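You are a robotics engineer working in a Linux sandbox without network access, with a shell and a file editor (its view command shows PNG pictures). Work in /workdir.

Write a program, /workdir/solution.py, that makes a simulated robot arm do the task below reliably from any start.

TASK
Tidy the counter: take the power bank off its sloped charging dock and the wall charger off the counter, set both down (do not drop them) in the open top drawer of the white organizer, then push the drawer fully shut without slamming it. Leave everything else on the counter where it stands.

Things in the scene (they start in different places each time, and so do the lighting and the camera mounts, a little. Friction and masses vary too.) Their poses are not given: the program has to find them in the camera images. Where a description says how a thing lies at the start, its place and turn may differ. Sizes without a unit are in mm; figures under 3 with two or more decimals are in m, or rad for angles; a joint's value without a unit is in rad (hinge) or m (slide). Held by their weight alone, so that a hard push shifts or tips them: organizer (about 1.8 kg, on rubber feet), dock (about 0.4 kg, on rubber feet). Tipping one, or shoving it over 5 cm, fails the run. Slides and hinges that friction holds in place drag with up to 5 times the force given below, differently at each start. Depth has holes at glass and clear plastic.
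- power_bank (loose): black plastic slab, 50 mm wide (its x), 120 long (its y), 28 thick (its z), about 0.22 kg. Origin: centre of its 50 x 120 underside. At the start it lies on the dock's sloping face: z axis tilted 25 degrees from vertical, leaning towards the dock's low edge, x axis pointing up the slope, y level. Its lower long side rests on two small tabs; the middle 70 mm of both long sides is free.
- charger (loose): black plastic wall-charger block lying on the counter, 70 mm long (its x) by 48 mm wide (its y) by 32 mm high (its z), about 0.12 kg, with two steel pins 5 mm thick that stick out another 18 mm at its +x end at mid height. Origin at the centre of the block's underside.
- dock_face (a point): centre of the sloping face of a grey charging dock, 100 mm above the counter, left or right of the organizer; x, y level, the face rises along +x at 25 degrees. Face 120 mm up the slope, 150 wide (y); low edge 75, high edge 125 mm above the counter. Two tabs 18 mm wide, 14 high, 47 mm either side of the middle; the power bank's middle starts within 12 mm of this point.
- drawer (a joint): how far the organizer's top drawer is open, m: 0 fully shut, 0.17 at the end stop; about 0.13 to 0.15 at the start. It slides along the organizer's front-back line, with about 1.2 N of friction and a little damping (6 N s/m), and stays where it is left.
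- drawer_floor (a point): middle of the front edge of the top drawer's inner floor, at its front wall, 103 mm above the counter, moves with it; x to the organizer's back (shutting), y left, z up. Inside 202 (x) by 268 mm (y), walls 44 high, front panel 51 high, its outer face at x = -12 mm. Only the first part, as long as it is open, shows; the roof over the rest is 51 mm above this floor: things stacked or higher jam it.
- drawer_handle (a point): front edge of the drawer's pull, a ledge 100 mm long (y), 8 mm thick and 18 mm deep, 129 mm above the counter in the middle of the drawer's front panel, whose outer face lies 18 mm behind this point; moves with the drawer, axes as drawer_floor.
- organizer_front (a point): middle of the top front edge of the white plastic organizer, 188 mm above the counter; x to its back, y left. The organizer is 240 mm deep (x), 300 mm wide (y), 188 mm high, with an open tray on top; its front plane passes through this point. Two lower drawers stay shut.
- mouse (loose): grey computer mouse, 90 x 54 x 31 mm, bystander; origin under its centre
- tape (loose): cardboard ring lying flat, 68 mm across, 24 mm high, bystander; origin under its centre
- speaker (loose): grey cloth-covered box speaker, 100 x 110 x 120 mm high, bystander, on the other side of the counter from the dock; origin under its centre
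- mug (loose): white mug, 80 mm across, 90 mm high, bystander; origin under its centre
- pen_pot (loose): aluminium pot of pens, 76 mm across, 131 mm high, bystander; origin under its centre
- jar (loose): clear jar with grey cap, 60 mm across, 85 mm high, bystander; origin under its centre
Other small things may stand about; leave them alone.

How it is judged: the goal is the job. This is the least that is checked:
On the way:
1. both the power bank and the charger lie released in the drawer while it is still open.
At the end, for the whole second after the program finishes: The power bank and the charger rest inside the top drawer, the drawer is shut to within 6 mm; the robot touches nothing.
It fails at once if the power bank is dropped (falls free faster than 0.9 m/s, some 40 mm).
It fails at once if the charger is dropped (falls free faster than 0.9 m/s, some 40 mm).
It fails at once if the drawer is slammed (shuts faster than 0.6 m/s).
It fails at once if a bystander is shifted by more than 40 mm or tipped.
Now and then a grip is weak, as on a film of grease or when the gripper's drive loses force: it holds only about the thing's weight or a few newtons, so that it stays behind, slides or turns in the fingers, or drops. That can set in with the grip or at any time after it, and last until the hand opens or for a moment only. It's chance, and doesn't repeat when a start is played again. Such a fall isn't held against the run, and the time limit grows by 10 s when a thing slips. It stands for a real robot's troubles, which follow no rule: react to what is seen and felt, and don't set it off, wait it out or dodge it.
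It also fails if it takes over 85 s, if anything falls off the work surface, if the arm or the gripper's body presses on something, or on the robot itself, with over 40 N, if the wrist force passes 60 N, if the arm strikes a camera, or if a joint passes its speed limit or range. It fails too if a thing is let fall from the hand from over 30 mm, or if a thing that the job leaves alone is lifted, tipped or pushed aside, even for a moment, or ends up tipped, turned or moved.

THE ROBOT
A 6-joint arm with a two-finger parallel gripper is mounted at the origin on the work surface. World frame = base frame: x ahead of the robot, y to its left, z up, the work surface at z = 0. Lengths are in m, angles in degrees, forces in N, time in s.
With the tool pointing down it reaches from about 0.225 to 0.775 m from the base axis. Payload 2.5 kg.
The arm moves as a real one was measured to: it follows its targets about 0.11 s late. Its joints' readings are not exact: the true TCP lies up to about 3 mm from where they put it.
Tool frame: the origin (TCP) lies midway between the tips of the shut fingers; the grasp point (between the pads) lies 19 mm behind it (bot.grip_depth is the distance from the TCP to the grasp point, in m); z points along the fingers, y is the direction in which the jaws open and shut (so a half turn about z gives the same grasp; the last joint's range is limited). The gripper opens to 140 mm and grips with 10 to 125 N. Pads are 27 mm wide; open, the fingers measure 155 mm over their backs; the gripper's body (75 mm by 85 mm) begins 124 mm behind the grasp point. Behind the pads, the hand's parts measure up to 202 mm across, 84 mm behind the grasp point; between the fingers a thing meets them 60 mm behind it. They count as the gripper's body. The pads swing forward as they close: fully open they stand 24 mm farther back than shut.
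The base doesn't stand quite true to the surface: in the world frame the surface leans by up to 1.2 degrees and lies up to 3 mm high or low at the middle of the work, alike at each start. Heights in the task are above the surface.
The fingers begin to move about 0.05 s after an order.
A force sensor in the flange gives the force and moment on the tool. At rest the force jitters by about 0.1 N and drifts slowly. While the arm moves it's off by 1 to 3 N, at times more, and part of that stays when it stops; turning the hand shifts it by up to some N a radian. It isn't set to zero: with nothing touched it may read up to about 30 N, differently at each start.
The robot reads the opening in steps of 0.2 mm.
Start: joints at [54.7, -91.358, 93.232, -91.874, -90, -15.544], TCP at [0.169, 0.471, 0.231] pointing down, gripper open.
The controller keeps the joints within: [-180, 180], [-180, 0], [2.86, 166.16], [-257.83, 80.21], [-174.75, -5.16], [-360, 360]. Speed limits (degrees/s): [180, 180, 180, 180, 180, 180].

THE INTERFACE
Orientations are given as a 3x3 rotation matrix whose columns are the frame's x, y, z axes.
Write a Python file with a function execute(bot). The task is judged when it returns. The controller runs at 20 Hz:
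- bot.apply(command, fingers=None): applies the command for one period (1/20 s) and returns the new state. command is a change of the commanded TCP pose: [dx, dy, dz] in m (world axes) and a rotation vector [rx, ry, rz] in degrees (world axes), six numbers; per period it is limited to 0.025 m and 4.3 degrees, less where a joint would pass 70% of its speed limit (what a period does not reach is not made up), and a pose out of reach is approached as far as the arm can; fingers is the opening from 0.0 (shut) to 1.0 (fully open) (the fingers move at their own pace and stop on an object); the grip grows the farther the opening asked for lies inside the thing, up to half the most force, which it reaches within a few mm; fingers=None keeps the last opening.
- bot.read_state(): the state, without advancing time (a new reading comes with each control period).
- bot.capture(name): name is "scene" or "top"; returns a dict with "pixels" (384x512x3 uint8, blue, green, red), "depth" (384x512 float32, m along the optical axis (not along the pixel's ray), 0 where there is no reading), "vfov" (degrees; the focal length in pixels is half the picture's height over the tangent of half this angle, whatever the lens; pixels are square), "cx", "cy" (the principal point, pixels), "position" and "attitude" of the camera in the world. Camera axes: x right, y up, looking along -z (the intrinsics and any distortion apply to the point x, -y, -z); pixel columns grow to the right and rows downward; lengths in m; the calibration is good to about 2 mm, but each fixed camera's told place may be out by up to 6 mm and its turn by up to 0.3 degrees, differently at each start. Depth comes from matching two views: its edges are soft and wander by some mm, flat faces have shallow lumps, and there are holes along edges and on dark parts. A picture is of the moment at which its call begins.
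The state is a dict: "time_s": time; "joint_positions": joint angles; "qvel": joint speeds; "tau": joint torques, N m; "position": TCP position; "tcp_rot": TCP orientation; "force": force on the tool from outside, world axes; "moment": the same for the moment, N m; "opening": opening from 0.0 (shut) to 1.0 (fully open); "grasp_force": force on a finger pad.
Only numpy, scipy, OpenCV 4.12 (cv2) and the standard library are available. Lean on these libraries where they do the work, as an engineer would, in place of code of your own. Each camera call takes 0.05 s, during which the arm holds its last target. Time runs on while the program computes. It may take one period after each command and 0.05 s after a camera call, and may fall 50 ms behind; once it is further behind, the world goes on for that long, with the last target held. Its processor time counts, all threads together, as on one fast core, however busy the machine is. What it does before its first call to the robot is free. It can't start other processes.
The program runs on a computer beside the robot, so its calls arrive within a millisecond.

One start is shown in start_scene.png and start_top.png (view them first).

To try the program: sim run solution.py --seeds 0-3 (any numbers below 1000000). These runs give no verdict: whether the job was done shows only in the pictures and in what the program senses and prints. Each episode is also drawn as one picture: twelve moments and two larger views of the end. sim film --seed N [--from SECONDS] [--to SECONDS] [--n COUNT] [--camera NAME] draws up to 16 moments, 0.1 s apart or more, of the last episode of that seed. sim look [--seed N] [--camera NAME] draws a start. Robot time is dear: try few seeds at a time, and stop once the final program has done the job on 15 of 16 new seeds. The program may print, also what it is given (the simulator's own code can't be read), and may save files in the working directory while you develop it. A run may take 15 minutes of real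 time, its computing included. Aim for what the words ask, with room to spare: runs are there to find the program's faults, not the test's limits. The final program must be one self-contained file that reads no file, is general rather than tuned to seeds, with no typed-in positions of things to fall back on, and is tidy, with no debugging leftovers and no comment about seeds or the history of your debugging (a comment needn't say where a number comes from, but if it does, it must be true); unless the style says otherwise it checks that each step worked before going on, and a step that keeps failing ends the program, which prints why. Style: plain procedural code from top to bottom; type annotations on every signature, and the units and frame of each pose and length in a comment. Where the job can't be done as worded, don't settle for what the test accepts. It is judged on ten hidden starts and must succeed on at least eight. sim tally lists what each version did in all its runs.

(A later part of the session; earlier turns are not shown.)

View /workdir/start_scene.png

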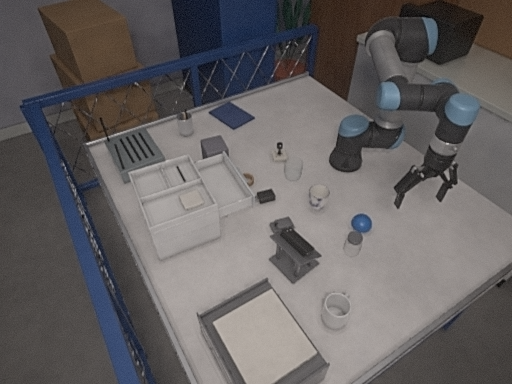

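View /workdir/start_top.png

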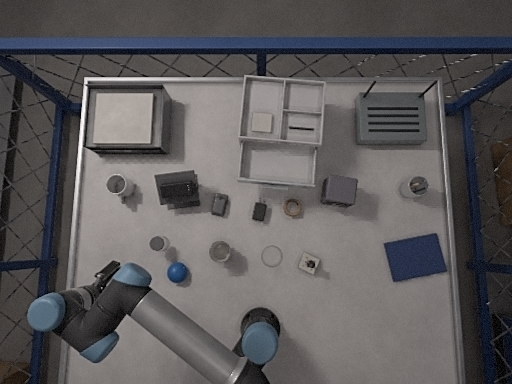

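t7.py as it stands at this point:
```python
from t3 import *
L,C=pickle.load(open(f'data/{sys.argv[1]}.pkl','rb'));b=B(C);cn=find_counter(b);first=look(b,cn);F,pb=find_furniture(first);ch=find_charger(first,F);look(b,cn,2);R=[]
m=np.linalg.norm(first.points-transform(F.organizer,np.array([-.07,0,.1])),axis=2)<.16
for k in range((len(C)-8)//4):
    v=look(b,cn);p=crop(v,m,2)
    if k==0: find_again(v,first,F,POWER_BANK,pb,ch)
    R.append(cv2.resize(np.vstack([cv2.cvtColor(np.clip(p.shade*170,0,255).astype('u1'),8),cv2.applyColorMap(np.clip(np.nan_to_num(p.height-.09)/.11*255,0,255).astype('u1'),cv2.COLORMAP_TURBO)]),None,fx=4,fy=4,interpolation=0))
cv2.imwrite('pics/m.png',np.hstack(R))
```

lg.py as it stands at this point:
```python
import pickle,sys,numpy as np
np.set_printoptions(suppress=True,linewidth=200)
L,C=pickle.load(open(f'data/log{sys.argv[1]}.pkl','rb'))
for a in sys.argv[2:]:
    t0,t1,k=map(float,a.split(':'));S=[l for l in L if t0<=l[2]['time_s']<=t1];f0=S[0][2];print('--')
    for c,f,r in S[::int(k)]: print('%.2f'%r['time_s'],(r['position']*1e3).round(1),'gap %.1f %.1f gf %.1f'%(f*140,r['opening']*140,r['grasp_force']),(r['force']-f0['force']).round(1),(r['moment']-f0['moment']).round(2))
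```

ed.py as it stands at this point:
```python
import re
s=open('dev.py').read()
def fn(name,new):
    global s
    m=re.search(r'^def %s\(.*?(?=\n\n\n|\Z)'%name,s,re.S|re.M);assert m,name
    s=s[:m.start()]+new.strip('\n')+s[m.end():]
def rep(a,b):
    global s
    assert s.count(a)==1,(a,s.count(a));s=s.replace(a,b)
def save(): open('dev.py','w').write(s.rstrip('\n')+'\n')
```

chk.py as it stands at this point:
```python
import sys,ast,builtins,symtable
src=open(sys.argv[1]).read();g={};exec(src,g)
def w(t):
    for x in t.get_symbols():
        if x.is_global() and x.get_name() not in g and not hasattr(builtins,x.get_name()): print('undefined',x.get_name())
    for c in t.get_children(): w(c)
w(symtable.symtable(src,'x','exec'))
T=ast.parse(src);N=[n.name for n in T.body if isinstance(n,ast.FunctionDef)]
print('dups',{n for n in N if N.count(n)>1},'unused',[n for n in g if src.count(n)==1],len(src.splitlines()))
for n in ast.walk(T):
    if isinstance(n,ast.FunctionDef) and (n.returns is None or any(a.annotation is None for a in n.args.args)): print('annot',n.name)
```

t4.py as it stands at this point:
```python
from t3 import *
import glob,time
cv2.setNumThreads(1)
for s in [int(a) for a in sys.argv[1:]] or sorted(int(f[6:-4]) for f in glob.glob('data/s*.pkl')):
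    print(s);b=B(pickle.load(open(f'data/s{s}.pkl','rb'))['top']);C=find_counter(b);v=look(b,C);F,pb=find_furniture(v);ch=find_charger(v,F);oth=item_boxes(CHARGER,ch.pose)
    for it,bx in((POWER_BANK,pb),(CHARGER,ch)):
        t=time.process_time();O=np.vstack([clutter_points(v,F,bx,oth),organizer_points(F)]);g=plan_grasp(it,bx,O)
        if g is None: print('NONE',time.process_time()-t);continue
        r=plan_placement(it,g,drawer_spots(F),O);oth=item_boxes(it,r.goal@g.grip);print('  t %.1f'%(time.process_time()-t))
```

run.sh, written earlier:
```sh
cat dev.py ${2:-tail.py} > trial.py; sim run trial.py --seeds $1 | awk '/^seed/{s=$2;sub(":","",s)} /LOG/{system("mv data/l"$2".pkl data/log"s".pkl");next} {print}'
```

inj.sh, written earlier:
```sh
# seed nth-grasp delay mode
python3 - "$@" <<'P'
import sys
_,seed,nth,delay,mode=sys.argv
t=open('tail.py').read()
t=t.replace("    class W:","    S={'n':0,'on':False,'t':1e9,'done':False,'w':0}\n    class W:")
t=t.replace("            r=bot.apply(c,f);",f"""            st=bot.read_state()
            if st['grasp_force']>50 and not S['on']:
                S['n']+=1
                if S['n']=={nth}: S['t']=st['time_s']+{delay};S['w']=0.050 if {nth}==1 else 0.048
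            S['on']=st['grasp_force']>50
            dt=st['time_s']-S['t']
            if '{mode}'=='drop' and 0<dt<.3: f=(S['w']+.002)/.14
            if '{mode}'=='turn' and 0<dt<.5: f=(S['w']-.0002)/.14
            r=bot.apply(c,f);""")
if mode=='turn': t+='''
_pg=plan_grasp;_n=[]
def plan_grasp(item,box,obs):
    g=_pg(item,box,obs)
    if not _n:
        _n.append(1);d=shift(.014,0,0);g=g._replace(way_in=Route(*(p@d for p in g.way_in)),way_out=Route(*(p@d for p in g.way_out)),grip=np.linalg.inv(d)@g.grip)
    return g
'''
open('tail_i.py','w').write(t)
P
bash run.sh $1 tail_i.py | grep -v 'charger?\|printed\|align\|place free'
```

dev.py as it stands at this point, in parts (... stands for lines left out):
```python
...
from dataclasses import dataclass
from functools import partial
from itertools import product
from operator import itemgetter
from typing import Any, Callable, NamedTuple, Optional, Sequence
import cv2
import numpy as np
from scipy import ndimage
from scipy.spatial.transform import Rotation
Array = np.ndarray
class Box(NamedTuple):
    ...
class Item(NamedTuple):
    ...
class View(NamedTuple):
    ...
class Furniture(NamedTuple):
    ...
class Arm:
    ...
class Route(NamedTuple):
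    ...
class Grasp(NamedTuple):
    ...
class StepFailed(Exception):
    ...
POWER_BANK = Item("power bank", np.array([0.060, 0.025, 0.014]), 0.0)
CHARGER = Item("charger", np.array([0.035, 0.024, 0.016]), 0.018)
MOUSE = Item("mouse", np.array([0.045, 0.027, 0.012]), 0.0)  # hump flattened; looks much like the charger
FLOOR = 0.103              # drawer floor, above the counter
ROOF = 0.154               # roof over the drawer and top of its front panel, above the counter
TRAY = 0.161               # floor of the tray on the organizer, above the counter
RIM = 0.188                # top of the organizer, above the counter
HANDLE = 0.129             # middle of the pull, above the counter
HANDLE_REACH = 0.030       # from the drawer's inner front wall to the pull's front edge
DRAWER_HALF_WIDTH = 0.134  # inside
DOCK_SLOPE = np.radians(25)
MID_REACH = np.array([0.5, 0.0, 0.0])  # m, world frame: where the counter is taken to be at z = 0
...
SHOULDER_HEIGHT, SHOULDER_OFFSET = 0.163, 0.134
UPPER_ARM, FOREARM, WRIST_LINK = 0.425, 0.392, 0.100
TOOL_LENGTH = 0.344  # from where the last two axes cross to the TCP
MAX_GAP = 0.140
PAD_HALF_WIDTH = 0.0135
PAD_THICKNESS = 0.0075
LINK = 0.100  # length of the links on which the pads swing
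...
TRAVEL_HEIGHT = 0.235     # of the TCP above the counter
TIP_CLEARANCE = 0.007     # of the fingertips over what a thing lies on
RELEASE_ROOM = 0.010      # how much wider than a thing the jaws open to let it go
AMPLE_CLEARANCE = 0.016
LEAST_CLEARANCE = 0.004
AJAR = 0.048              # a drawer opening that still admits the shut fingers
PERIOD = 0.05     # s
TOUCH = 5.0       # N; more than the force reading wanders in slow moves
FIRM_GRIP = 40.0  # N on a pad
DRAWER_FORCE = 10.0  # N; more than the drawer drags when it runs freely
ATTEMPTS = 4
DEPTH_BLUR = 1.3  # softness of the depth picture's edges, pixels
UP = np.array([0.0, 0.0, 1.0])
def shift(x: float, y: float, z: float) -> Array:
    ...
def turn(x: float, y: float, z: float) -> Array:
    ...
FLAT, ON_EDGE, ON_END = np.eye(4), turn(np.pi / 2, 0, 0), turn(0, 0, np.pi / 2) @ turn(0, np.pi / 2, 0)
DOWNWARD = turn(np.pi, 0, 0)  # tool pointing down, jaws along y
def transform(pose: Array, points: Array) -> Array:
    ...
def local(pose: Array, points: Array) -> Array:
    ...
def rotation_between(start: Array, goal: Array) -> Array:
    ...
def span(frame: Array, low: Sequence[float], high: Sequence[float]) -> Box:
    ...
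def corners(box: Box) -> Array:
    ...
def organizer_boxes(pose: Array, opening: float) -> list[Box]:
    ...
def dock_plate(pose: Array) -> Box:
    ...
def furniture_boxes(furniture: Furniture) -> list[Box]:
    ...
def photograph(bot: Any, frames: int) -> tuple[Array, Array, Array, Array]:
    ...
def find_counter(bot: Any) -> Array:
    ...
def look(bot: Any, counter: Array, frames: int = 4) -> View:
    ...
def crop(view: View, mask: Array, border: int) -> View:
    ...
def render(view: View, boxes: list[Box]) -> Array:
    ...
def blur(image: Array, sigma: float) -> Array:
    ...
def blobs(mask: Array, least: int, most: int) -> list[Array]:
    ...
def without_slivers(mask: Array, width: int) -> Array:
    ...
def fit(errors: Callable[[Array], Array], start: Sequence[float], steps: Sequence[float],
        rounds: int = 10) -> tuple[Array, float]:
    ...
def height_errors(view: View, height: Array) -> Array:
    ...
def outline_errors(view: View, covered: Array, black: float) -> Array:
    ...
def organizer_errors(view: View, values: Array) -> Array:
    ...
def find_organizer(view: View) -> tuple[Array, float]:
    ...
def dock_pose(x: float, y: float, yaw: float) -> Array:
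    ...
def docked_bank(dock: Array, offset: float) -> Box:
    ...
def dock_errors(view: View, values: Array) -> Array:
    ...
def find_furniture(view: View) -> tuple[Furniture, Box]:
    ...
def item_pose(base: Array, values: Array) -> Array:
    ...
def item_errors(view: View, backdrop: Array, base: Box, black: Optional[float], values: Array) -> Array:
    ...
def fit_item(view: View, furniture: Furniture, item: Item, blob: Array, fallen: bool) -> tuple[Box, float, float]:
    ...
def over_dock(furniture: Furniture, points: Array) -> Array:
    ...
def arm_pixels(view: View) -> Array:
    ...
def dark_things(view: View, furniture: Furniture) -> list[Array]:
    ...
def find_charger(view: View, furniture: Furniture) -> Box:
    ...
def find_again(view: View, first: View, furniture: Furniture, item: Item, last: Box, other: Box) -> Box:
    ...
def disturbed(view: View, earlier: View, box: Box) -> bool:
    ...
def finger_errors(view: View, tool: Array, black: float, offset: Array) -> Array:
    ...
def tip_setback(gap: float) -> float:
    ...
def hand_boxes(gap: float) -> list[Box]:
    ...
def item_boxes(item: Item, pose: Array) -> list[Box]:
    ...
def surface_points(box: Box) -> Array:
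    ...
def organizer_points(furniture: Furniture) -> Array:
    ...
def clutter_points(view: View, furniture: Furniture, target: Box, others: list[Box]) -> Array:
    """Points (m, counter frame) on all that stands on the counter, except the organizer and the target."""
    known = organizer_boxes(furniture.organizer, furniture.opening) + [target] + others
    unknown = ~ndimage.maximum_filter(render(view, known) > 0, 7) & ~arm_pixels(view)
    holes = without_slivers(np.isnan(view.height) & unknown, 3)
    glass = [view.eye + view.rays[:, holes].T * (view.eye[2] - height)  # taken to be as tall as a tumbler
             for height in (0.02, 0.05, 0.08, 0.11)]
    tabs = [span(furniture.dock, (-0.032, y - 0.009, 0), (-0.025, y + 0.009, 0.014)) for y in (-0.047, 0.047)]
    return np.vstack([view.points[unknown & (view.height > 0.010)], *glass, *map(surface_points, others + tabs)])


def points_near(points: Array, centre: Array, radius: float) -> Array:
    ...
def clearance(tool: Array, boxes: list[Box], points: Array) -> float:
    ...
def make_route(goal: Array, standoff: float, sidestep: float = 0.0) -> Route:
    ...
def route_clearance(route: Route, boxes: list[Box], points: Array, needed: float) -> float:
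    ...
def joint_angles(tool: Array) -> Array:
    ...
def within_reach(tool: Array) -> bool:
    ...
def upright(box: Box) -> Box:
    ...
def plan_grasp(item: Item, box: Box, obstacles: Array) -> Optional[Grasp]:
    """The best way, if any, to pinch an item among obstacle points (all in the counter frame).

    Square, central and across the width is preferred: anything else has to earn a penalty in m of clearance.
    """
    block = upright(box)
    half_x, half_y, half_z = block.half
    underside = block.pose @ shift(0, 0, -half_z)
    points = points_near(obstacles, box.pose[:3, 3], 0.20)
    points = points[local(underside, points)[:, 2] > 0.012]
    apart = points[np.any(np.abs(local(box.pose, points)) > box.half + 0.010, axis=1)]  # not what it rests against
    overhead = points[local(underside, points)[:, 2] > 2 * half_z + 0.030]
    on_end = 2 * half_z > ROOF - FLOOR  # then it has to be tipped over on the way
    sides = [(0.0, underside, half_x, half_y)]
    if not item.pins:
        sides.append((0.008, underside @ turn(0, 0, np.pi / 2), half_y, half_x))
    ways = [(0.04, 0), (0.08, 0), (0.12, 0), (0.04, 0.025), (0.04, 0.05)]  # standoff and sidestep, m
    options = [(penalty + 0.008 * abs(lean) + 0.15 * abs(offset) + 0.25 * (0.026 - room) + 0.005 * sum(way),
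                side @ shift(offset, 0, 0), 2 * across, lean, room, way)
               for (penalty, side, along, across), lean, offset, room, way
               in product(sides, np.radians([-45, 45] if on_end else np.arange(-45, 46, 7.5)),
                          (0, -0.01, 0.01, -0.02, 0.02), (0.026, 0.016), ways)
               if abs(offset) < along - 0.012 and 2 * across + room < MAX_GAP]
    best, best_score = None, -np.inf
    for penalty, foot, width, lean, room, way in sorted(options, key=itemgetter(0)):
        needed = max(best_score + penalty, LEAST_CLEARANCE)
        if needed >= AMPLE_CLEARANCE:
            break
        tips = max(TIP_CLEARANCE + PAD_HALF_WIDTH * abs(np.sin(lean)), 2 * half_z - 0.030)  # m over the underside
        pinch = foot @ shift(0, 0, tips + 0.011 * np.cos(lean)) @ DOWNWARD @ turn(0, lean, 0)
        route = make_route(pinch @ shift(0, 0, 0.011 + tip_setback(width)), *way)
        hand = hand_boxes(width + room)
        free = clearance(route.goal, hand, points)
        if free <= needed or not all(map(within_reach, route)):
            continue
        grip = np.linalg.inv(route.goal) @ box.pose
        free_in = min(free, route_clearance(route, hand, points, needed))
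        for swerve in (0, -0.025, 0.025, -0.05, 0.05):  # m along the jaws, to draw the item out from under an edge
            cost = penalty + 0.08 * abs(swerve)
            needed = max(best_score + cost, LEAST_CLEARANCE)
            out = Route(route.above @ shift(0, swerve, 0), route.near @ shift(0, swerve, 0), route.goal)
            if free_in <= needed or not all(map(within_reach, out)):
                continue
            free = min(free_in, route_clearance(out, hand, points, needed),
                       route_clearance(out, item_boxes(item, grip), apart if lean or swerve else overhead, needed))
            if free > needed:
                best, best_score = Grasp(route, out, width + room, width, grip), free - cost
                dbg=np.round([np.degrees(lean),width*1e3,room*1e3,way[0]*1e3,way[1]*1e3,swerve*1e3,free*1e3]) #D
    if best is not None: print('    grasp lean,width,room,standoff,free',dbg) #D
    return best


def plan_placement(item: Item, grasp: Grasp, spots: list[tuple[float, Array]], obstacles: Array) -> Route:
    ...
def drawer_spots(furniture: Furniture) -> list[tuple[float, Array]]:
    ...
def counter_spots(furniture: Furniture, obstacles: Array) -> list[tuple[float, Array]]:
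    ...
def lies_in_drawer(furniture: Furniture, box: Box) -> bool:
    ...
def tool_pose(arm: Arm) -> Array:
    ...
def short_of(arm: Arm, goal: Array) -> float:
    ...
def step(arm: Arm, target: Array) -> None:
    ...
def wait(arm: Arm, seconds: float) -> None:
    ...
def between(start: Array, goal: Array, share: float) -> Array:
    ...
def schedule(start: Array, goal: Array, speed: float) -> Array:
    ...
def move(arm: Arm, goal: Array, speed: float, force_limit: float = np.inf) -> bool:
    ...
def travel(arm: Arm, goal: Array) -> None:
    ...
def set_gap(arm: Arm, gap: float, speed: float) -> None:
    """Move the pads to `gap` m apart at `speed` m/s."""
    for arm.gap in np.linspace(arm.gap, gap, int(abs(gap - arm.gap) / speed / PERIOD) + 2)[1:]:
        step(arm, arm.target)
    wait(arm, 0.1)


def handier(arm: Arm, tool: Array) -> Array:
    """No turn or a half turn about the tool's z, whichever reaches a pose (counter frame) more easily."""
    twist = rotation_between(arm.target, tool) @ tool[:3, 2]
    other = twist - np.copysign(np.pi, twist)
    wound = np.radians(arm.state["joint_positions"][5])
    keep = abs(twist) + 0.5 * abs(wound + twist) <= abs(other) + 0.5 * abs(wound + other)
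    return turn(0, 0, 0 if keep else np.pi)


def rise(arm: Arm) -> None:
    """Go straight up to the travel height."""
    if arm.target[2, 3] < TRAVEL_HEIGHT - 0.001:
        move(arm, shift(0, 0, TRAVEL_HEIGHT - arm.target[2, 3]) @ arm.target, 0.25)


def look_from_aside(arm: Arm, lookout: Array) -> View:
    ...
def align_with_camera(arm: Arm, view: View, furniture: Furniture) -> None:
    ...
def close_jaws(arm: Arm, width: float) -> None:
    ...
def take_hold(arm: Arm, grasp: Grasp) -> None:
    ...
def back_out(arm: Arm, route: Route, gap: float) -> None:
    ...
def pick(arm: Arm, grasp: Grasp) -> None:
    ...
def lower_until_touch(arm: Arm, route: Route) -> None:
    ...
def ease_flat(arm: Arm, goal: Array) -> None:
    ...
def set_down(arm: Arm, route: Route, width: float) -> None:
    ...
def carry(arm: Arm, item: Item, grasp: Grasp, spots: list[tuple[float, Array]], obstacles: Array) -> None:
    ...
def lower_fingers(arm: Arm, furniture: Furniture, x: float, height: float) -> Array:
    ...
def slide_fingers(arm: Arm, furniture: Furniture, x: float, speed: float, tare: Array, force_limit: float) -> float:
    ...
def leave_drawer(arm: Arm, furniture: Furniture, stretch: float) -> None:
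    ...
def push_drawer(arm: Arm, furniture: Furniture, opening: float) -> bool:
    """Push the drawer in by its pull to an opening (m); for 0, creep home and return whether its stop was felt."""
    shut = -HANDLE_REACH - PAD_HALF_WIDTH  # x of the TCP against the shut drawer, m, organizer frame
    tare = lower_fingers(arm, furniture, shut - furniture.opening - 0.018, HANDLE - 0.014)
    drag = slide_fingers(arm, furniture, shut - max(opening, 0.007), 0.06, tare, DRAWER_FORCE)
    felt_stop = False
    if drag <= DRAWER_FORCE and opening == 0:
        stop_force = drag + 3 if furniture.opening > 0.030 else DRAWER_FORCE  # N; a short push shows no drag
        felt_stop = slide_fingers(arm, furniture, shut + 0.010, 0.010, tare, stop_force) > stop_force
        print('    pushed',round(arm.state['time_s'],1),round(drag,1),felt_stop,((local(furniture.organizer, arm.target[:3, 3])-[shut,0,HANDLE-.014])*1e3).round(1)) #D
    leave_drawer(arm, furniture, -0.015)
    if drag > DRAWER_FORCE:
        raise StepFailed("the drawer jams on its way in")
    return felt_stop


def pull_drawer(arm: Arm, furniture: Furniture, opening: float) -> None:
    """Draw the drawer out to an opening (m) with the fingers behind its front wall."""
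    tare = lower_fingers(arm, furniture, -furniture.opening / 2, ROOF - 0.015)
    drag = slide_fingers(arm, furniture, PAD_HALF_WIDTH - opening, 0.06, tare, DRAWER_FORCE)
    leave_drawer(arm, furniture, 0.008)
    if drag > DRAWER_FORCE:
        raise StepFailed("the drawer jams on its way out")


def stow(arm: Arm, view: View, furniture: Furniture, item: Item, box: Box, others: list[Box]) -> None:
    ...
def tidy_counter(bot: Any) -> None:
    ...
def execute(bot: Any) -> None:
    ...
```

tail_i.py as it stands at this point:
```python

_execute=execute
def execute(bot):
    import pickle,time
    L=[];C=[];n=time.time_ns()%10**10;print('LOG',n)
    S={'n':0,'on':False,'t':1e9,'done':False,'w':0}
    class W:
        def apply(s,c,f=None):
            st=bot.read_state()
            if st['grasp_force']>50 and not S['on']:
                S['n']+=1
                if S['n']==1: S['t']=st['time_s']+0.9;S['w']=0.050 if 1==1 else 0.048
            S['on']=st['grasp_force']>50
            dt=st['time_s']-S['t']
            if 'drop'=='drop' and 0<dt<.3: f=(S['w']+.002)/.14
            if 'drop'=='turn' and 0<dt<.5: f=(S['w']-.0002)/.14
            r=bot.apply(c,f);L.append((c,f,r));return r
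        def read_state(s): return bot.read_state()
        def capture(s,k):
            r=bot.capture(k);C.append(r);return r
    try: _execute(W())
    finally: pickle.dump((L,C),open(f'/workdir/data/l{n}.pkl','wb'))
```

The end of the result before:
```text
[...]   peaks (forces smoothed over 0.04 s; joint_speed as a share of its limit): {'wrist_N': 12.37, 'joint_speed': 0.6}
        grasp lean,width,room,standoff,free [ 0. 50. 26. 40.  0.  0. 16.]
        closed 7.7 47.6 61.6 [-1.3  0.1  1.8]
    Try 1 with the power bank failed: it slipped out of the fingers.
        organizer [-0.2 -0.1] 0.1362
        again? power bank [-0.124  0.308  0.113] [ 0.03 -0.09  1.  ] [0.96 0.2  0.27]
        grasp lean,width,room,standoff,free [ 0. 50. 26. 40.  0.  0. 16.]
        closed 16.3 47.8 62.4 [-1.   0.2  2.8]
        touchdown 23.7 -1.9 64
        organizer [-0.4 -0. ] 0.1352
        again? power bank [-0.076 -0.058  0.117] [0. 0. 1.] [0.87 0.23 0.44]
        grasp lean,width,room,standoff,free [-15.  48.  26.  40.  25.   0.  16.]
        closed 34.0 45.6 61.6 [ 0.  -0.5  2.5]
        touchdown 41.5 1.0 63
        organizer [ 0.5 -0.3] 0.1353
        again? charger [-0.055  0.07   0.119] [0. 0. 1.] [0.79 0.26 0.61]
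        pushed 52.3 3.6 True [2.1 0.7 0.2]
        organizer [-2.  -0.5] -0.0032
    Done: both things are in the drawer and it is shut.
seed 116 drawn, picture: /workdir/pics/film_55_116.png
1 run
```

```bash
cd /workdir; cp data/log115.pkl data/keep115.pkl; python3 t7.py keep115; python3 lg.py 115 19:31.5:10;  python3 - <<'E'
import pickle,numpy as np
L,C=pickle.load(open('/workdir/data/log115.pkl','rb'))
for c,f,r in L[::12]:
    if 18<r['time_s']<31: print(round(r['time_s'],1),r['joint_positions'].round())
E
```

View /workdir/pics/m.png

View /workdir/pics/film_54_115.png

```text
    charger? [0.483 0.099] [ 0.9   0.41  0.26  0.58 -0.2 ]
    charger? [ 0.397 -0.115] [0.77 0.4  0.4  0.27 0.25]
    again? power bank [-0.074 -0.062  0.117] [0. 0. 1.] [0.95 0.42 0.5 ]
--
19.01 [177.7 457.1 231.3] gap 60.0 59.9 gf 0.0 [0. 0. 0.] [0. 0. 0.]
20.18 [172.2 464.6 231.2] gap 0.0 25.2 gf 0.0 [-1.2  0.1  0.7] [-0.03 -0.   -0.01]
20.68 [223.2 350.  232.2] gap 0.0 0.0 gf 0.0 [ 0.8 -0.3  0.2] [-0.15 -0.09  0.07]
21.18 [287.1 204.6 233.1] gap 0.0 0.0 gf 0.0 [-1.4  1.5 -0.1] [-0.1  -0.05  0.13]
21.68 [351.1  59.3 234.1] gap 0.0 0.0 gf 0.0 [-2.9  1.9  1. ] [-0.05  0.01  0.15]
22.18 [413.7 -84.3 234.9] gap 0.0 0.0 gf 0.0 [-4.1  1.1 -0.8] [-0.24 -0.    0.12]
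22.68 [ 422.9 -105.4  232.3] gap 0.0 0.0 gf 0.0 [-4.3  1.6  1.1] [-0.08  0.04  0.09]
23.18 [ 423.5 -105.9  163.5] gap 0.0 0.0 gf 0.0 [-4.6  1.2 -1. ] [-0.1   0.06  0.09]
23.68 [ 424.1 -106.3  134.9] gap 0.0 0.0 gf 0.0 [-4.7  2.1  0.1] [-0.08  0.04  0.1 ]
24.18 [ 424.3 -106.5  115.1] gap 0.0 0.0 gf 0.0 [-4.9  1.7  0.4] [-0.09  0.05  0.09]
24.68 [ 446.  -104.9  115.3] gap 0.0 0.0 gf 2.7 [-10.6   2.    2.7] [0.02 1.78 0.12]
25.18 [ 475.9 -102.5  115.6] gap 0.0 0.0 gf 2.7 [-9.8  1.4  4. ] [-0.03  1.76  0.11]
25.68 [ 505.7 -100.1  115.9] gap 0.0 0.0 gf 2.7 [-10.6   2.5   3.5] [0.   1.77 0.12]
26.18 [507.1 -99.8 115.9] gap 0.0 0.0 gf 0.0 [-5.2  2.3 -0.8] [-0.09  0.14  0.1 ]
26.68 [504.2 -99.4 192.8] gap 0.0 0.0 gf 0.0 [-3.7  1.8  0.6] [-0.09  0.05  0.09]
27.27 [503.  -73.9 235.7] gap 74.0 59.9 gf 0.0 [-4.7  0.2  0.1] [-0.29  0.04  0.09]
27.77 [500.3  79.9 234.3] gap 74.0 74.0 gf 0.0 [-3.1  2.4 -0.6] [0.1  0.03 0.11]
28.27 [500.2  97.  227.3] gap 74.0 74.0 gf 0.0 [-3.8  1.6  1. ] [-0.08  0.04  0.13]
28.77 [501.4  96.1 135.1] gap 74.0 74.0 gf 0.0 [-3.4  2.5 -0. ] [-0.07  0.03  0.13]
29.27 [502.1  95.2  47.9] gap 74.0 74.0 gf 0.0 [-3.6  1.8 -1. ] [-0.08  0.01  0.13]
29.77 [502.6  95.   31.1] gap 74.0 74.0 gf 0.0 [-3.6  2.9 -0.1] [-0.07  0.02  0.13]
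30.27 [502.9  94.8  12.1] gap 74.0 74.0 gf 0.0 [-3.4  2.  -0.3] [-0.08  0.02  0.14]
30.77 [503.   94.8   4.3] gap 62.0 64.1 gf 0.0 [-3.1  2.6  0.2] [-0.06  0.01  0.13]
31.27 [503.3  94.7   4.7] gap 42.0 46.1 gf 56.5 [-3.9  2.7  6.2] [-0.18  0.31  0.13]
18.2 [   7. -108.  106.  -89.  -90.  105.]
18.8 [ 45. -98.  99. -91. -90. 152.]
20.0 [ 55. -91.  93. -92. -90. 164.]
20.6 [  41. -102.  102.  -90.  -90.  130.]
21.2 [  11. -113.  110.  -87.  -91.   65.]
21.8 [ -19. -110.  108.  -88.  -90.   -0.]
22.4 [ -32. -101.  102.  -91.  -90.  -36.]
23.0 [ -32. -101.  109.  -99.  -90.  -36.]
23.6 [ -32.  -99.  114. -106.  -90.  -36.]
24.2 [ -32.  -98.  117. -110.  -90.  -36.]
24.8 [ -29.  -94.  113. -110.  -90.  -34.]
25.4 [ -27.  -89.  108. -110.  -90.  -31.]
26.0 [ -26.  -86.  105. -110.  -90.  -30.]
26.6 [ -26.  -89.   99. -100.  -90.  -30.]
27.3 [-22. -91.  93. -92. -90. -23.]
27.9 [ -4. -91.  92. -92. -91.   8.]
28.5 [  -4.  -90.   99. -100.  -91.    8.]
29.1 [  -4.  -85.  112. -118.  -91.    8.]
29.7 [  -4.  -82.  114. -123.  -91.    8.]
30.3 [  -4.  -80.  116. -127.  -91.    8.]
30.9 [  -4.  -80.  116. -128.  -91.    8.]
```

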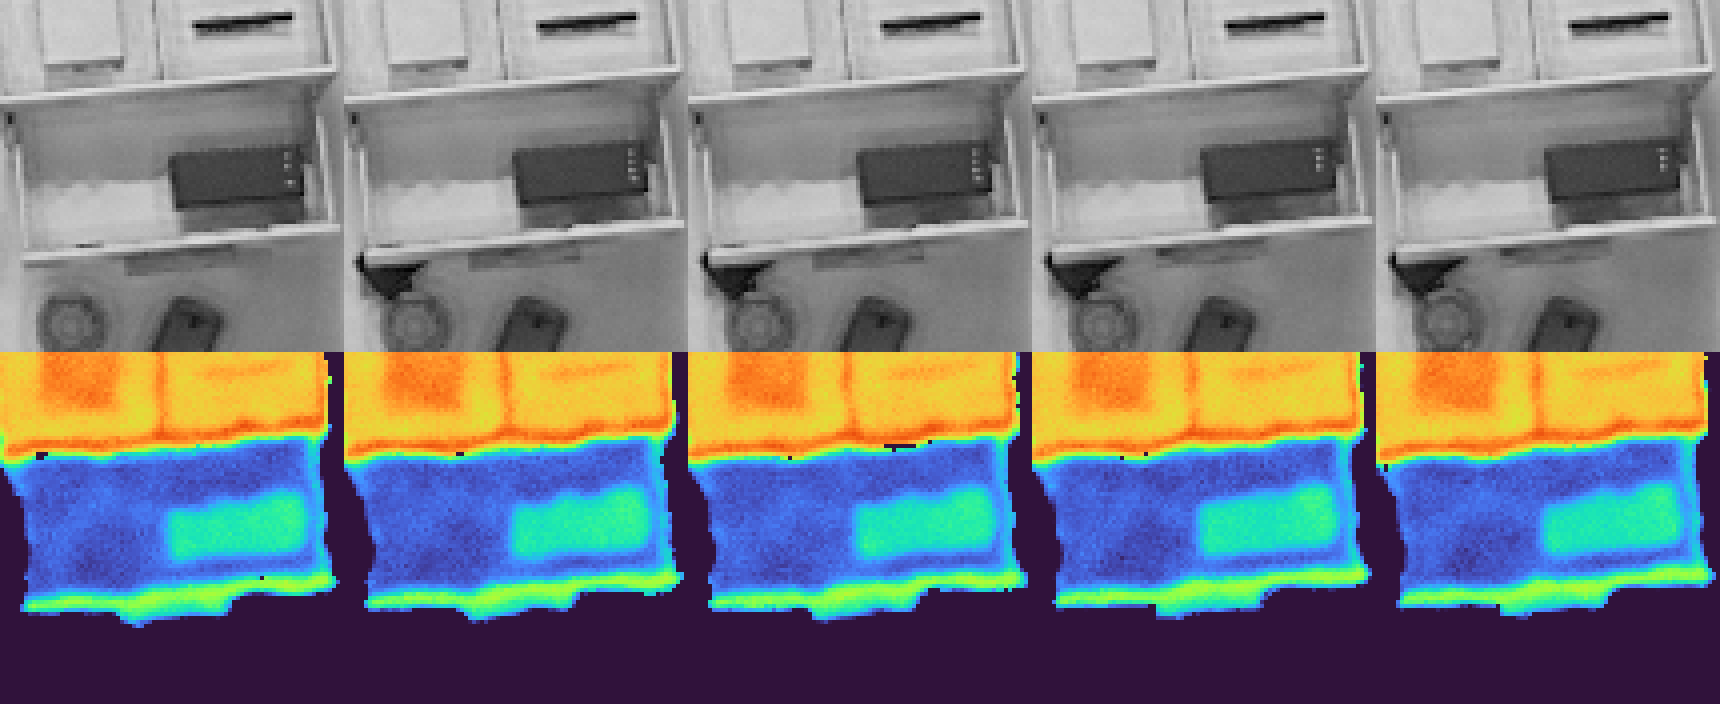

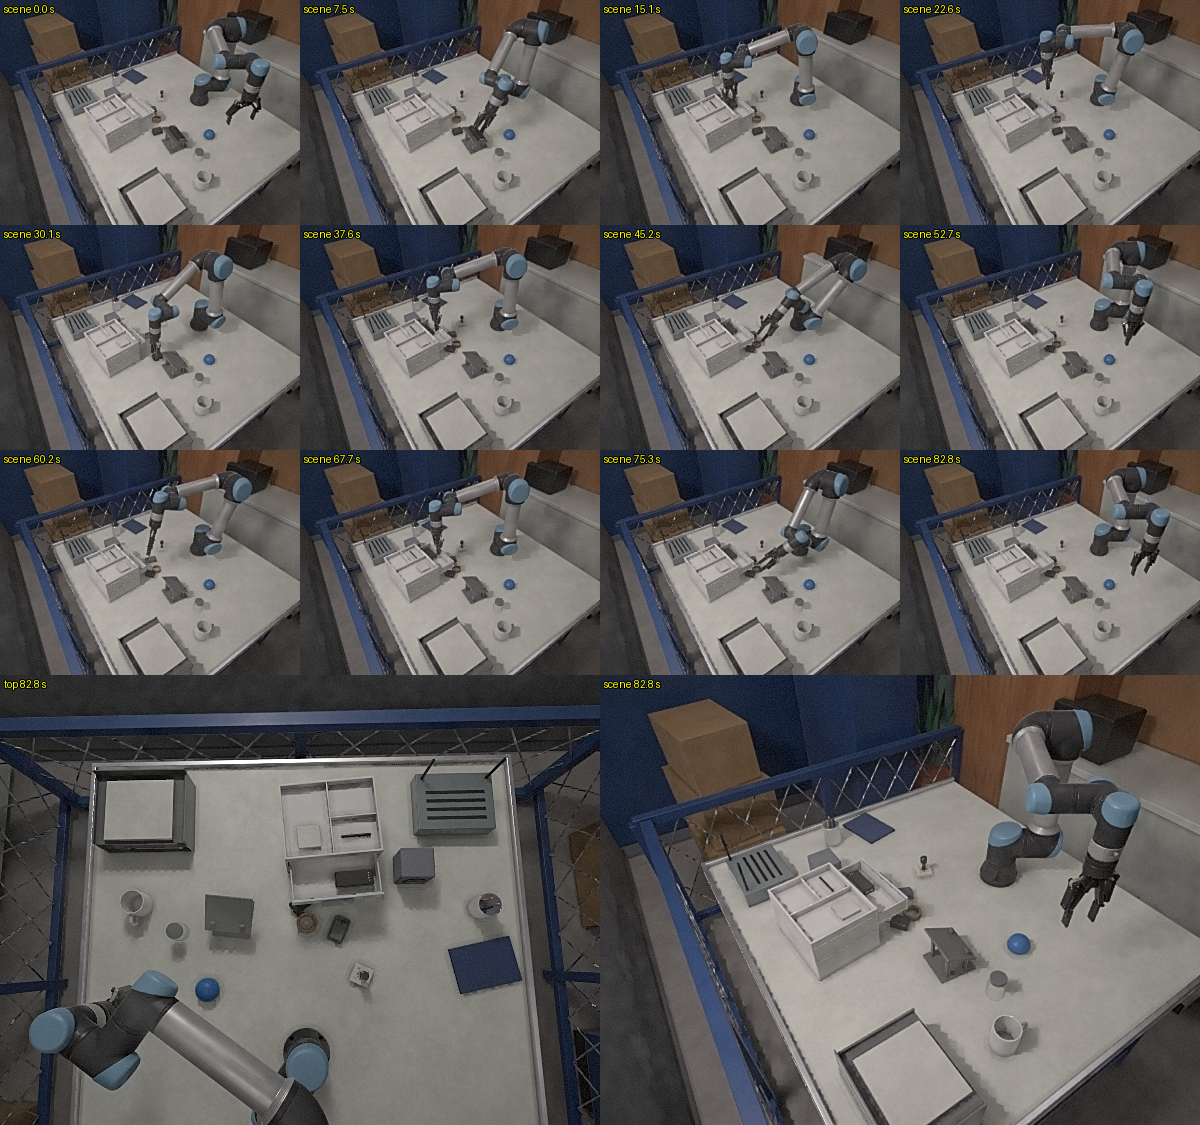

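```bash
cd /workdir; cat > e8.py <<'E'
from ed import *
fn('handier','''
def handier(arm: Arm, tool: Array) -> Array:
    """No turn or a half turn about the tool's z: whichever reaches a pose (counter frame) sooner and unwound."""
    twist = rotation_between(arm.target, tool) @ tool[:3, 2]
    twists = np.array([twist, twist - np.copysign(np.pi, twist)])
    last_joint_turns = twists + joint_angles(tool)[0] - joint_angles(arm.target)[0]
    wound = np.abs(np.radians(arm.state["joint_positions"][5]) + last_joint_turns)
    costs = np.maximum(np.abs(twists), 0.75 * np.abs(last_joint_turns)) + 2 * np.maximum(wound - np.radians(130), 0)
    return turn(0, 0, np.pi * np.argmin(costs))
''')
rep('''    return np.vstack([view.points[unknown & (view.height > 0.010)], *glass,''','''    seen = view.points[unknown & (view.height > 0.012)]
    seen[:, 2] = np.maximum(seen[:, 2], 0.026)  # thin rims look lower than they are
    return np.vstack([seen, *glass,''')
rep('PAD_HALF_WIDTH - opening, 0.06, tare, DRAWER_FORCE)','PAD_HALF_WIDTH - opening - 0.005, 0.07, tare, DRAWER_FORCE)')
rep('shut - max(opening, 0.007), 0.06','shut - max(opening, 0.007), 0.07')
save()
E
python3 e8.py; python3 chk.py dev.py; OMP_NUM_THREADS=1 OPENBLAS_NUM_THREADS=1 python3 t4.py | sed 's/grasp lean,width,room,standoff,free/G/; s/place free/P/; /charger?/d' | awk '/^[0-9]/{printf "\n"} {printf "%s ",$0}' | tr -s ' '; echo; bash run.sh 21,115 | grep -v printed;  sed -i "s/dt<.5: f=(S\['w'\]-.0002)/dt<.5: f=(S['w']-.00008)/" inj.sh; bash inj.sh 113 1 3.3 turn
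```

```text
dups set() unused ['execute'] 1125

0 G [ 0. 50. 26. 40. 0. 0. 16.] P 14.0 t 0.3 G [ 0. 48. 26. 40. 0. 0. 16.] P 16.0 t 0.1 
1 G [ 0. 50. 26. 40. 0. 0. 16.] P 10.3 t 0.4 G [ 0. 48. 26. 40. 0. 0. 16.] P 11.0 t 0.4 
2 G [ 0. 50. 26. 40. 0. 0. 16.] P 14.0 t 0.3 G [-30. 48. 26. 40. 50. 0. 15.] P 12.5 t 0.9 
3 G [ 0. 50. 26. 40. 0. 0. 16.] P 9.0 t 0.5 G [ 0. 48. 26. 40. 0. 0. 16.] P 10.0 t 0.4 
4 G [ 0. 50. 26. 40. 0. 0. 16.] P 13.0 t 0.4 G [-7. 48. 26. 40. 0. 0. 16.] P 13.4 t 0.5 
5 G [ 0. 50. 26. 40. 0. 0. 16.] P 9.0 t 0.4 G [ 0. 48. 26. 40. 0. 0. 16.] P 10.0 t 0.4 
6 G [ 0. 50. 26. 40. 0. 0. 16.] P 14.0 t 0.3 G [ 0. 48. 26. 40. 0. 0. 16.] P 16.0 t 0.1 
7 G [ 0. 50. 26. 40. 0. 0. 16.] P 13.0 t 0.3 G [-22. 48. 26. 40. 25. 0. 16.] P 10.4 t 0.6 
9 G [ 0. 50. 26. 40. 0. 0. 16.] P 14.0 t 0.3 G [-38. 48. 26. 40. 0. 0. 16.] P 11.6 t 0.9 
17 G [ 0. 50. 26. 40. 0. 0. 16.] P 12.7 t 0.3 G [-30. 48. 26. 40. 25. 25. 16.] P 11.3 t 0.9 
18 G [ 0. 50. 26. 40. 0. 0. 16.] P 14.0 t 0.3 G [-38. 48. 26. 40. 0. 0. 16.] P 11.6 t 0.8 
20 G [ 0. 50. 26. 40. 0. 0. 16.] P 13.0 t 0.3 G [-7. 48. 26. 40. 25. 0. 16.] P 13.9 t 0.4 
21 G [ 0. 50. 26. 40. 0. 0. 16.] P 14.0 t 0.3 NONE 0.5208636760000012 
23 G [ 0. 50. 26. 40. 0. 0. 16.] P 13.8 t 0.3 G [-30. 48. 26. 40. 25. 0. 16.] P 12.0 t 0.6 
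24 G [ 0. 50. 26. 40. 0. 0. 16.] P 13.6 t 0.3 G [-45. 48. 16. 40. 0. 0. 10.] P 9.6 t 0.9 
26 G [ 0. 50. 26. 40. 0. 0. 16.] P 14.0 t 0.3 G [ 0. 48. 26. 40. 0. 0. 16.] P 15.0 t 0.2 
29 G [ 0. 50. 26. 40. 0. 0. 16.] P 10.3 t 0.3 G [-7. 48. 16. 40. 25. 0. 10.] P 11.1 t 1.4 
31 G [ 0. 50. 26. 40. 0. 0. 16.] P 14.0 t 0.3 G [ 0. 48. 26. 40. 0. 0. 15.] P 15.0 t 0.2 
33 G [ 0. 50. 26. 40. 0. 0. 15.] P 13.1 t 0.3 G [ 0. 48. 26. 40. 0. 0. 16.] P 14.1 t 0.3 
35 G [ 0. 50. 26. 40. 0. 0. 16.] P 11.0 t 0.4 G [-30. 48. 26. 40. 0. 0. 16.] P 11.2 t 0.7 
36 G [ 0. 50. 26. 40. 0. 0. 16.] P 14.0 t 0.3 G [-15. 48. 26. 40. 0. 0. 16.] P 13.0 t 0.5 
37 G [ 0. 50. 26. 40. 0. 0. 16.] P 13.0 t 0.3 G [-45. 48. 26. 120. 0. 0. 5.] P 7.3 t 1.2 
41 G [ 0. 50. 26. 40. 0. 0. 16.] P 14.0 t 0.3 G [-7. 48. 26. 40. 25. 0. 16.] P 16.0 t 0.4 
45 G [ 0. 50. 26. 40. 0. 0. 16.] P 13.0 t 0.3 G [-7. 48. 26. 40. 0. 0. 16.] P 14.1 t 0.3 
46 G [ 0. 50. 26. 40. 0. 0. 15.] P 14.0 t 0.3 G [ 0. 48. 26. 40. 0. 0. 16.] P 15.0 t 0.2 
47 G [ 0. 50. 26. 40. 0. 0. 16.] P 14.0 t 0.3 G [-38. 48. 16. 80. 0. -50. 5.] P 14.2 t 0.8 
seed 21: ran (79.77 s, 1.52 s of it while the program computed)
  peaks (forces smoothed over 0.04 s; joint_speed as a share of its limit): {'wrist_N': 14.78, 'joint_speed': 0.65}
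        charger? [0.537 0.1  ] [ 0.85  0.5   0.33  0.48 -0.  ]
        charger? [ 0.302 -0.221] [0.88 0.6  0.53 0.41 0.29]
        align [5.1 3.2] 0.2
        grasp lean,width,room,standoff,free [ 0. 50. 26. 40.  0.  0. 16.]
        place free 14.0
        closed 7.7 47.6 61.8 [-0.6 -0.1  1.8]
        touchdown 14.4 0.7 63
        organizer [-0.4 -0.1] 0.1383
        again? power bank [-0.078  0.062  0.117] [0. 0. 1.] [0.97 0.28 0.32]
        grasp lean,width,room,standoff,free [-45.  48.  26.  80.   0.   0.   6.]
        place free 16.0
        closed 30.9 45.3 62.5 [ 0.9 -0.4  1.9]
        touchdown 40.2 4.4 64
        organizer [0.4 0.1] 0.1404
        again? charger [-0.3   -0.267  0.016] [0. 0. 1.] [0.95 0.26 0.34]
        grasp lean,width,room,standoff,free [ 0. 48. 26. 40.  0.  0. 16.]
        place free 15.4
        closed 56.6 46.0 61.6 [-0.1 -1.2  1.5]
        touchdown 63.7 5.8 71
        organizer [-0.3  0. ] 0.1405
        again? charger [-0.064 -0.067  0.119] [0. 0. 1.] [0.99 0.22 0.24]
        pushed 74.9 3.7 True [ 1.5  0.9 -0.2]
        organizer [-0.6 -0. ] -0.0023
    Done: both things are in the drawer and it is shut.
seed 115: ran (79.62 s, 1.67 s of it while the program computed)
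  peaks (forces smoothed over 0.04 s; joint_speed as a share of its limit): {'wrist_N': 17.7, 'joint_speed': 0.6}
        charger? [0.483 0.099] [ 0.9   0.41  0.26  0.58 -0.2 ]
        charger? [ 0.397 -0.115] [0.77 0.4  0.4  0.27 0.25]
        align [-0.8 -0.7] 0.18
        grasp lean,width,room,standoff,free [ 0. 50. 26. 40.  0.  0. 16.]
        place free 9.0
        closed 8.2 47.6 61.7 [0.8 0.2 0.8]
        touchdown 15.7 -0.4 64
        organizer [ 0.4 -0.3] 0.1254
        again? power bank [-0.074 -0.061  0.117] [0. 0. 1.] [0.97 0.42 0.46]
        grasp lean,width,room,standoff,free [ 7. 48. 26. 40.  0.  0. 12.]
        place free 16.0
        closed 31.1 45.8 61.5 [0.2 0.6 2.7]
        touchdown 40.2 -0.1 64
        organizer [-0.1  1.1] 0.1263
        again? charger [-0.224 -0.269  0.016] [0. 0. 1.] [0.91 0.25 0.4 ]
        grasp lean,width,room,standoff,free [ 0. 48. 26. 40.  0.  0. 16.]
        place free 9.3
        closed 56.2 45.8 61.6 [ 0.3 -0.   2.3]
        touchdown 63.8 1.1 63
        organizer [ 0.1 -0.7] 0.1263
        again? charger [-0.064  0.063  0.119] [0. 0. 1.] [0.95 0.26 0.33]
        pushed 74.7 5.5 True [ 1.7  0.6 -0.2]
        organizer [-1.1 -0.5] -0.0031
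    Done: both things are in the drawer and it is shut.
seed 21 drawn, picture: /workdir/pics/film_57_21.png
seed 115 drawn, picture: /workdir/pics/film_57_115.png
2 run
seed 113: ran (57.71 s, 1.31 s of it while the program computed)
  peaks (forces smoothed over 0.04 s; joint_speed as a share of its limit): {'wrist_N': 13.65, 'joint_speed': 0.6}
        grasp lean,width,room,standoff,free [ 0. 50. 26. 40.  0.  0. 16.]
        closed 7.5 47.6 61.3 [ 1.7 -1.7  1.3]
        touchdown 13.9 6.5 71
        organizer [-0.4 -0.6] 0.1346
        again? power bank [-0.075 -0.066  0.117] [0. 0. 1.] [0.9  0.35 0.51]
        grasp lean,width,room,standoff,free [ 0. 48. 26. 40.  0.  0. 16.]
        closed 23.6 47.6 10.8 [-0.2  0.5 -0.6]
        closed 25.3 47.0 31.0 [-0.2 -0.1 -0.1]
    Try 1 with the charger failed: the grip stays weak.
        organizer [0.4 0.6] 0.1353
        again? charger [-0.227  0.106  0.016] [0. 0. 1.] [0.94 0.19 0.29]
        grasp lean,width,room,standoff,free [ 0. 48. 26. 40.  0.  0. 16.]
        closed 35.5 46.3 60.4 [ 0.2 -0.2  2.2]
        touchdown 42.4 0.6 62
        organizer [ 0.2 -0.5] 0.1348
        again? charger [-0.063  0.072  0.119] [0. 0. 1.] [0.98 0.19 0.22]
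        pushed 53.0 3.9 True [ 0.2 -0.1 -0. ]
        organizer [-2.1 -0.5] -0.0034
    Done: both things are in the drawer and it is shut.
seed 113 drawn, picture: /workdir/pics/film_58_113.png
1 run
```

```bash
cd /workdir; python3 lg.py 21 56.6:63.3:8 63.3:64:1; python3 lg.py 113 23.1:25.5:2
```

```text
--
56.63 [ 277.4 -326.3    3.8] gap 36.0 46.0 gf 61.8 [0. 0. 0.] [0. 0. 0.]
57.03 [ 277. -326.   29.] gap 36.0 46.0 gf 61.9 [-0.4  0.3 -0.6] [ 0.07  0.01 -0.01]
57.43 [ 276.6 -325.6   50. ] gap 36.0 46.0 gf 61.9 [ 0.1  0.1 -1.8] [ 0.1   0.04 -0.  ]
57.83 [ 275.9 -325.9  122.2] gap 36.0 46.0 gf 61.9 [ 1.   1.2 -0.6] [0.09 0.04 0.03]
58.23 [ 274.8 -325.6  202. ] gap 36.0 46.0 gf 61.9 [ 0.2  0.4 -0.3] [0.08 0.03 0.01]
58.63 [ 277.3 -323.3  233. ] gap 36.0 46.0 gf 61.9 [-0.4 -1.1 -0.8] [-0.05  0.22  0.01]
59.03 [ 350.9 -273.1  234. ] gap 36.0 46.0 gf 61.9 [ 0.5  0.3 -0.6] [0.07 0.02 0.01]
59.43 [ 446.3 -207.5  235.1] gap 36.0 46.0 gf 61.9 [-0.4  0.1 -0.2] [0.08 0.02 0.  ]
59.83 [ 521.2 -155.5  235.6] gap 36.0 46.0 gf 61.9 [ 0.8  1.6 -0.2] [ 0.22 -0.19  0.02]
60.23 [ 525.2 -153.   230.5] gap 36.0 46.0 gf 61.9 [ 0.2 -0.2  0.8] [0.06 0.01 0.03]
60.63 [ 525.5 -153.1  193.9] gap 36.0 47.6 gf 11.3 [-0.3 -0.1 -0. ] [0.07 0.   0.  ]
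61.03 [ 525.7 -153.1  178.9] gap 36.0 45.3 gf 69.2 [-0.2  1.  -0.2] [0.05 0.01 0.03]
61.43 [ 525.9 -153.1  165.2] gap 36.0 45.3 gf 69.2 [0.  0.3 0.4] [0.06 0.01 0.02]
61.83 [ 526.1 -153.2  151.5] gap 36.0 45.3 gf 69.2 [0.1 0.4 0.7] [ 0.05 -0.    0.01]
62.23 [ 526.3 -153.2  137.7] gap 36.0 45.3 gf 69.2 [-0.3  0.1  0.2] [0.06 0.   0.01]
62.63 [ 526.4 -153.3  128.3] gap 36.0 45.3 gf 69.2 [ 0.5  0.7 -0.2] [0.07 0.03 0.04]
63.03 [ 526.5 -153.3  122.9] gap 36.0 45.3 gf 69.2 [-0.   0.3 -0.5] [0.08 0.02 0.01]
--
63.33 [ 526.5 -153.3  118.7] gap 36.0 45.3 gf 69.2 [0. 0. 0.] [0. 0. 0.]
63.38 [ 526.5 -153.3  118. ] gap 36.0 45.3 gf 69.2 [ 0.   0.6 -0.4] [-0.   -0.01  0.02]
63.43 [ 526.5 -153.3  117.4] gap 36.0 45.3 gf 69.2 [0.2 0.1 0.2] [-0.01 -0.03  0.01]
63.48 [ 526.5 -153.3  116.7] gap 36.0 45.3 gf 69.2 [0.1 0.3 0.6] [-0.01 -0.03  0.01]
63.53 [ 526.5 -153.3  116. ] gap 36.0 45.3 gf 69.2 [0.  0.4 0.4] [-0.01 -0.02  0.01]
63.58 [ 526.6 -153.3  115.3] gap 36.0 45.3 gf 69.6 [-0.8  0.3  2.6] [0.04 0.15 0.  ]
63.63 [ 526.7 -153.4  114.9] gap 36.0 45.3 gf 70.2 [-1.8  1.1  8.6] [0.18 0.41 0.  ]
63.68 [ 526.9 -153.6  114.7] gap 36.0 45.3 gf 70.5 [-3.   1.3 12.2] [0.28 0.59 0.01]
63.73 [ 527.  -153.6  114.9] gap 44.3 45.3 gf 70.0 [-0.9  0.5  7.4] [0.1  0.06 0.01]
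63.78 [ 527.  -153.6  115.1] gap 46.2 45.3 gf 69.7 [0.5 0.2 3.3] [-0.05 -0.28  0.01]
63.83 [ 526.9 -153.5  115. ] gap 48.2 46.5 gf 38.9 [ 0.5 -0.2  1.6] [-0.09 -0.19  0.02]
63.88 [ 526.7 -153.4  114.9] gap 50.2 48.1 gf 0.2 [0.  0.2 0.8] [-0.03  0.03  0.01]
63.93 [ 526.7 -153.4  114.9] gap 52.1 50.1 gf 0.0 [0.  0.3 1. ] [-0.   -0.01  0.02]
63.98 [ 526.7 -153.4  114.9] gap 54.1 52.1 gf 0.0 [0.3 0.2 1.3] [ 0.01 -0.01  0.02]
--
23.12 [439.8 134.    3.4] gap 52.0 54.1 gf 0.0 [0. 0. 0.] [0. 0. 0.]
23.22 [439.8 134.    3.4] gap 48.0 50.1 gf 0.2 [-0.2 -0.4  0.8] [-0.15  0.14  0.02]
23.32 [440.  134.    3.7] gap 44.0 47.3 gf 32.7 [-0.8  0.4  5. ] [-0.08  0.38 -0.02]
23.42 [440.1 134.    3.9] gap 40.0 46.1 gf 60.5 [-1.1  0.2  7. ] [-0.08  0.41 -0.02]
23.52 [440.1 134.    3.9] gap 36.0 45.8 gf 65.4 [ 0.4 -0.1  1.9] [-0.   -0.23 -0.  ]
23.62 [439.7 134.    3.8] gap 38.9 47.8 gf 4.1 [-0.1  0.2 -0.3] [ 0.02  0.   -0.01]
23.72 [440.1 134.    4.1] gap 44.8 45.8 gf 62.7 [ 0.8 -0.2  1.4] [ 0.04  0.02 -0.02]
23.82 [439.8 134.    3.9] gap 50.6 47.6 gf 8.4 [-0.4 -0.1 -2.2] [0.04 0.02 0.  ]
23.92 [439.7 134.    3.8] gap 56.5 53.5 gf 0.0 [ 0.1  0.2 -0.5] [ 0.04 -0.02 -0.  ]
24.02 [439.8 134.    3.8] gap 62.3 59.3 gf 0.0 [ 0.1  0.4 -0.3] [ 0.03 -0.01 -0.  ]
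24.12 [439.8 134.    3.8] gap 68.2 65.1 gf 0.0 [ 0.1  0.3 -0.4] [ 0.03 -0.02 -0.01]
24.22 [439.8 134.    3.8] gap 74.0 70.9 gf 0.0 [-0.3  0.1 -0.3] [ 0.03 -0.02 -0.  ]
24.32 [439.8 134.    3.8] gap 74.0 74.0 gf 0.0 [-0.3  0.  -0.1] [ 0.03 -0.01 -0.01]
24.42 [439.7 134.    3.8] gap 70.0 72.0 gf 0.0 [-0.1 -0.  -0.6] [ 0.03 -0.02 -0.01]
24.52 [439.8 134.    3.8] gap 66.0 68.1 gf 0.0 [-0.2  0.2 -0.6] [ 0.04 -0.02 -0.01]
24.62 [439.8 134.    3.8] gap 62.0 64.1 gf 0.0 [-0.3  0.1 -0.4] [ 0.04 -0.02 -0.02]
24.72 [439.8 134.    3.8] gap 58.0 60.1 gf 0.0 [ 0.   0.2 -0.4] [ 0.03 -0.02 -0.01]
24.82 [439.7 134.    3.8] gap 54.0 56.1 gf 0.0 [ 0.4  0.2 -0.2] [ 0.03 -0.02 -0.01]
24.92 [439.7 134.    3.8] gap 50.0 52.1 gf 0.0 [-0.1  0.3 -0.6] [ 0.03 -0.01 -0.01]
25.02 [439.7 134.    3.8] gap 46.0 48.1 gf 0.0 [-0.  -0.1 -0.3] [ 0.03 -0.01 -0.01]
25.12 [440.1 134.    4.2] gap 42.0 46.1 gf 56.2 [-1.2 -0.1  6. ] [0.03 0.39 0.01]
25.22 [440.1 134.    4.2] gap 38.0 45.8 gf 61.6 [0.4 0.1 3.5] [ 0.06 -0.06  0.02]
25.32 [439.8 134.    4.1] gap 36.0 47.0 gf 31.0 [-0.5 -0.  -0.2] [-0.01 -0.07 -0.01]
25.42 [439.7 134.    4.1] gap 41.8 47.1 gf 26.3 [ 0.  -0.3 -0.5] [-0.   -0.08 -0.  ]
```

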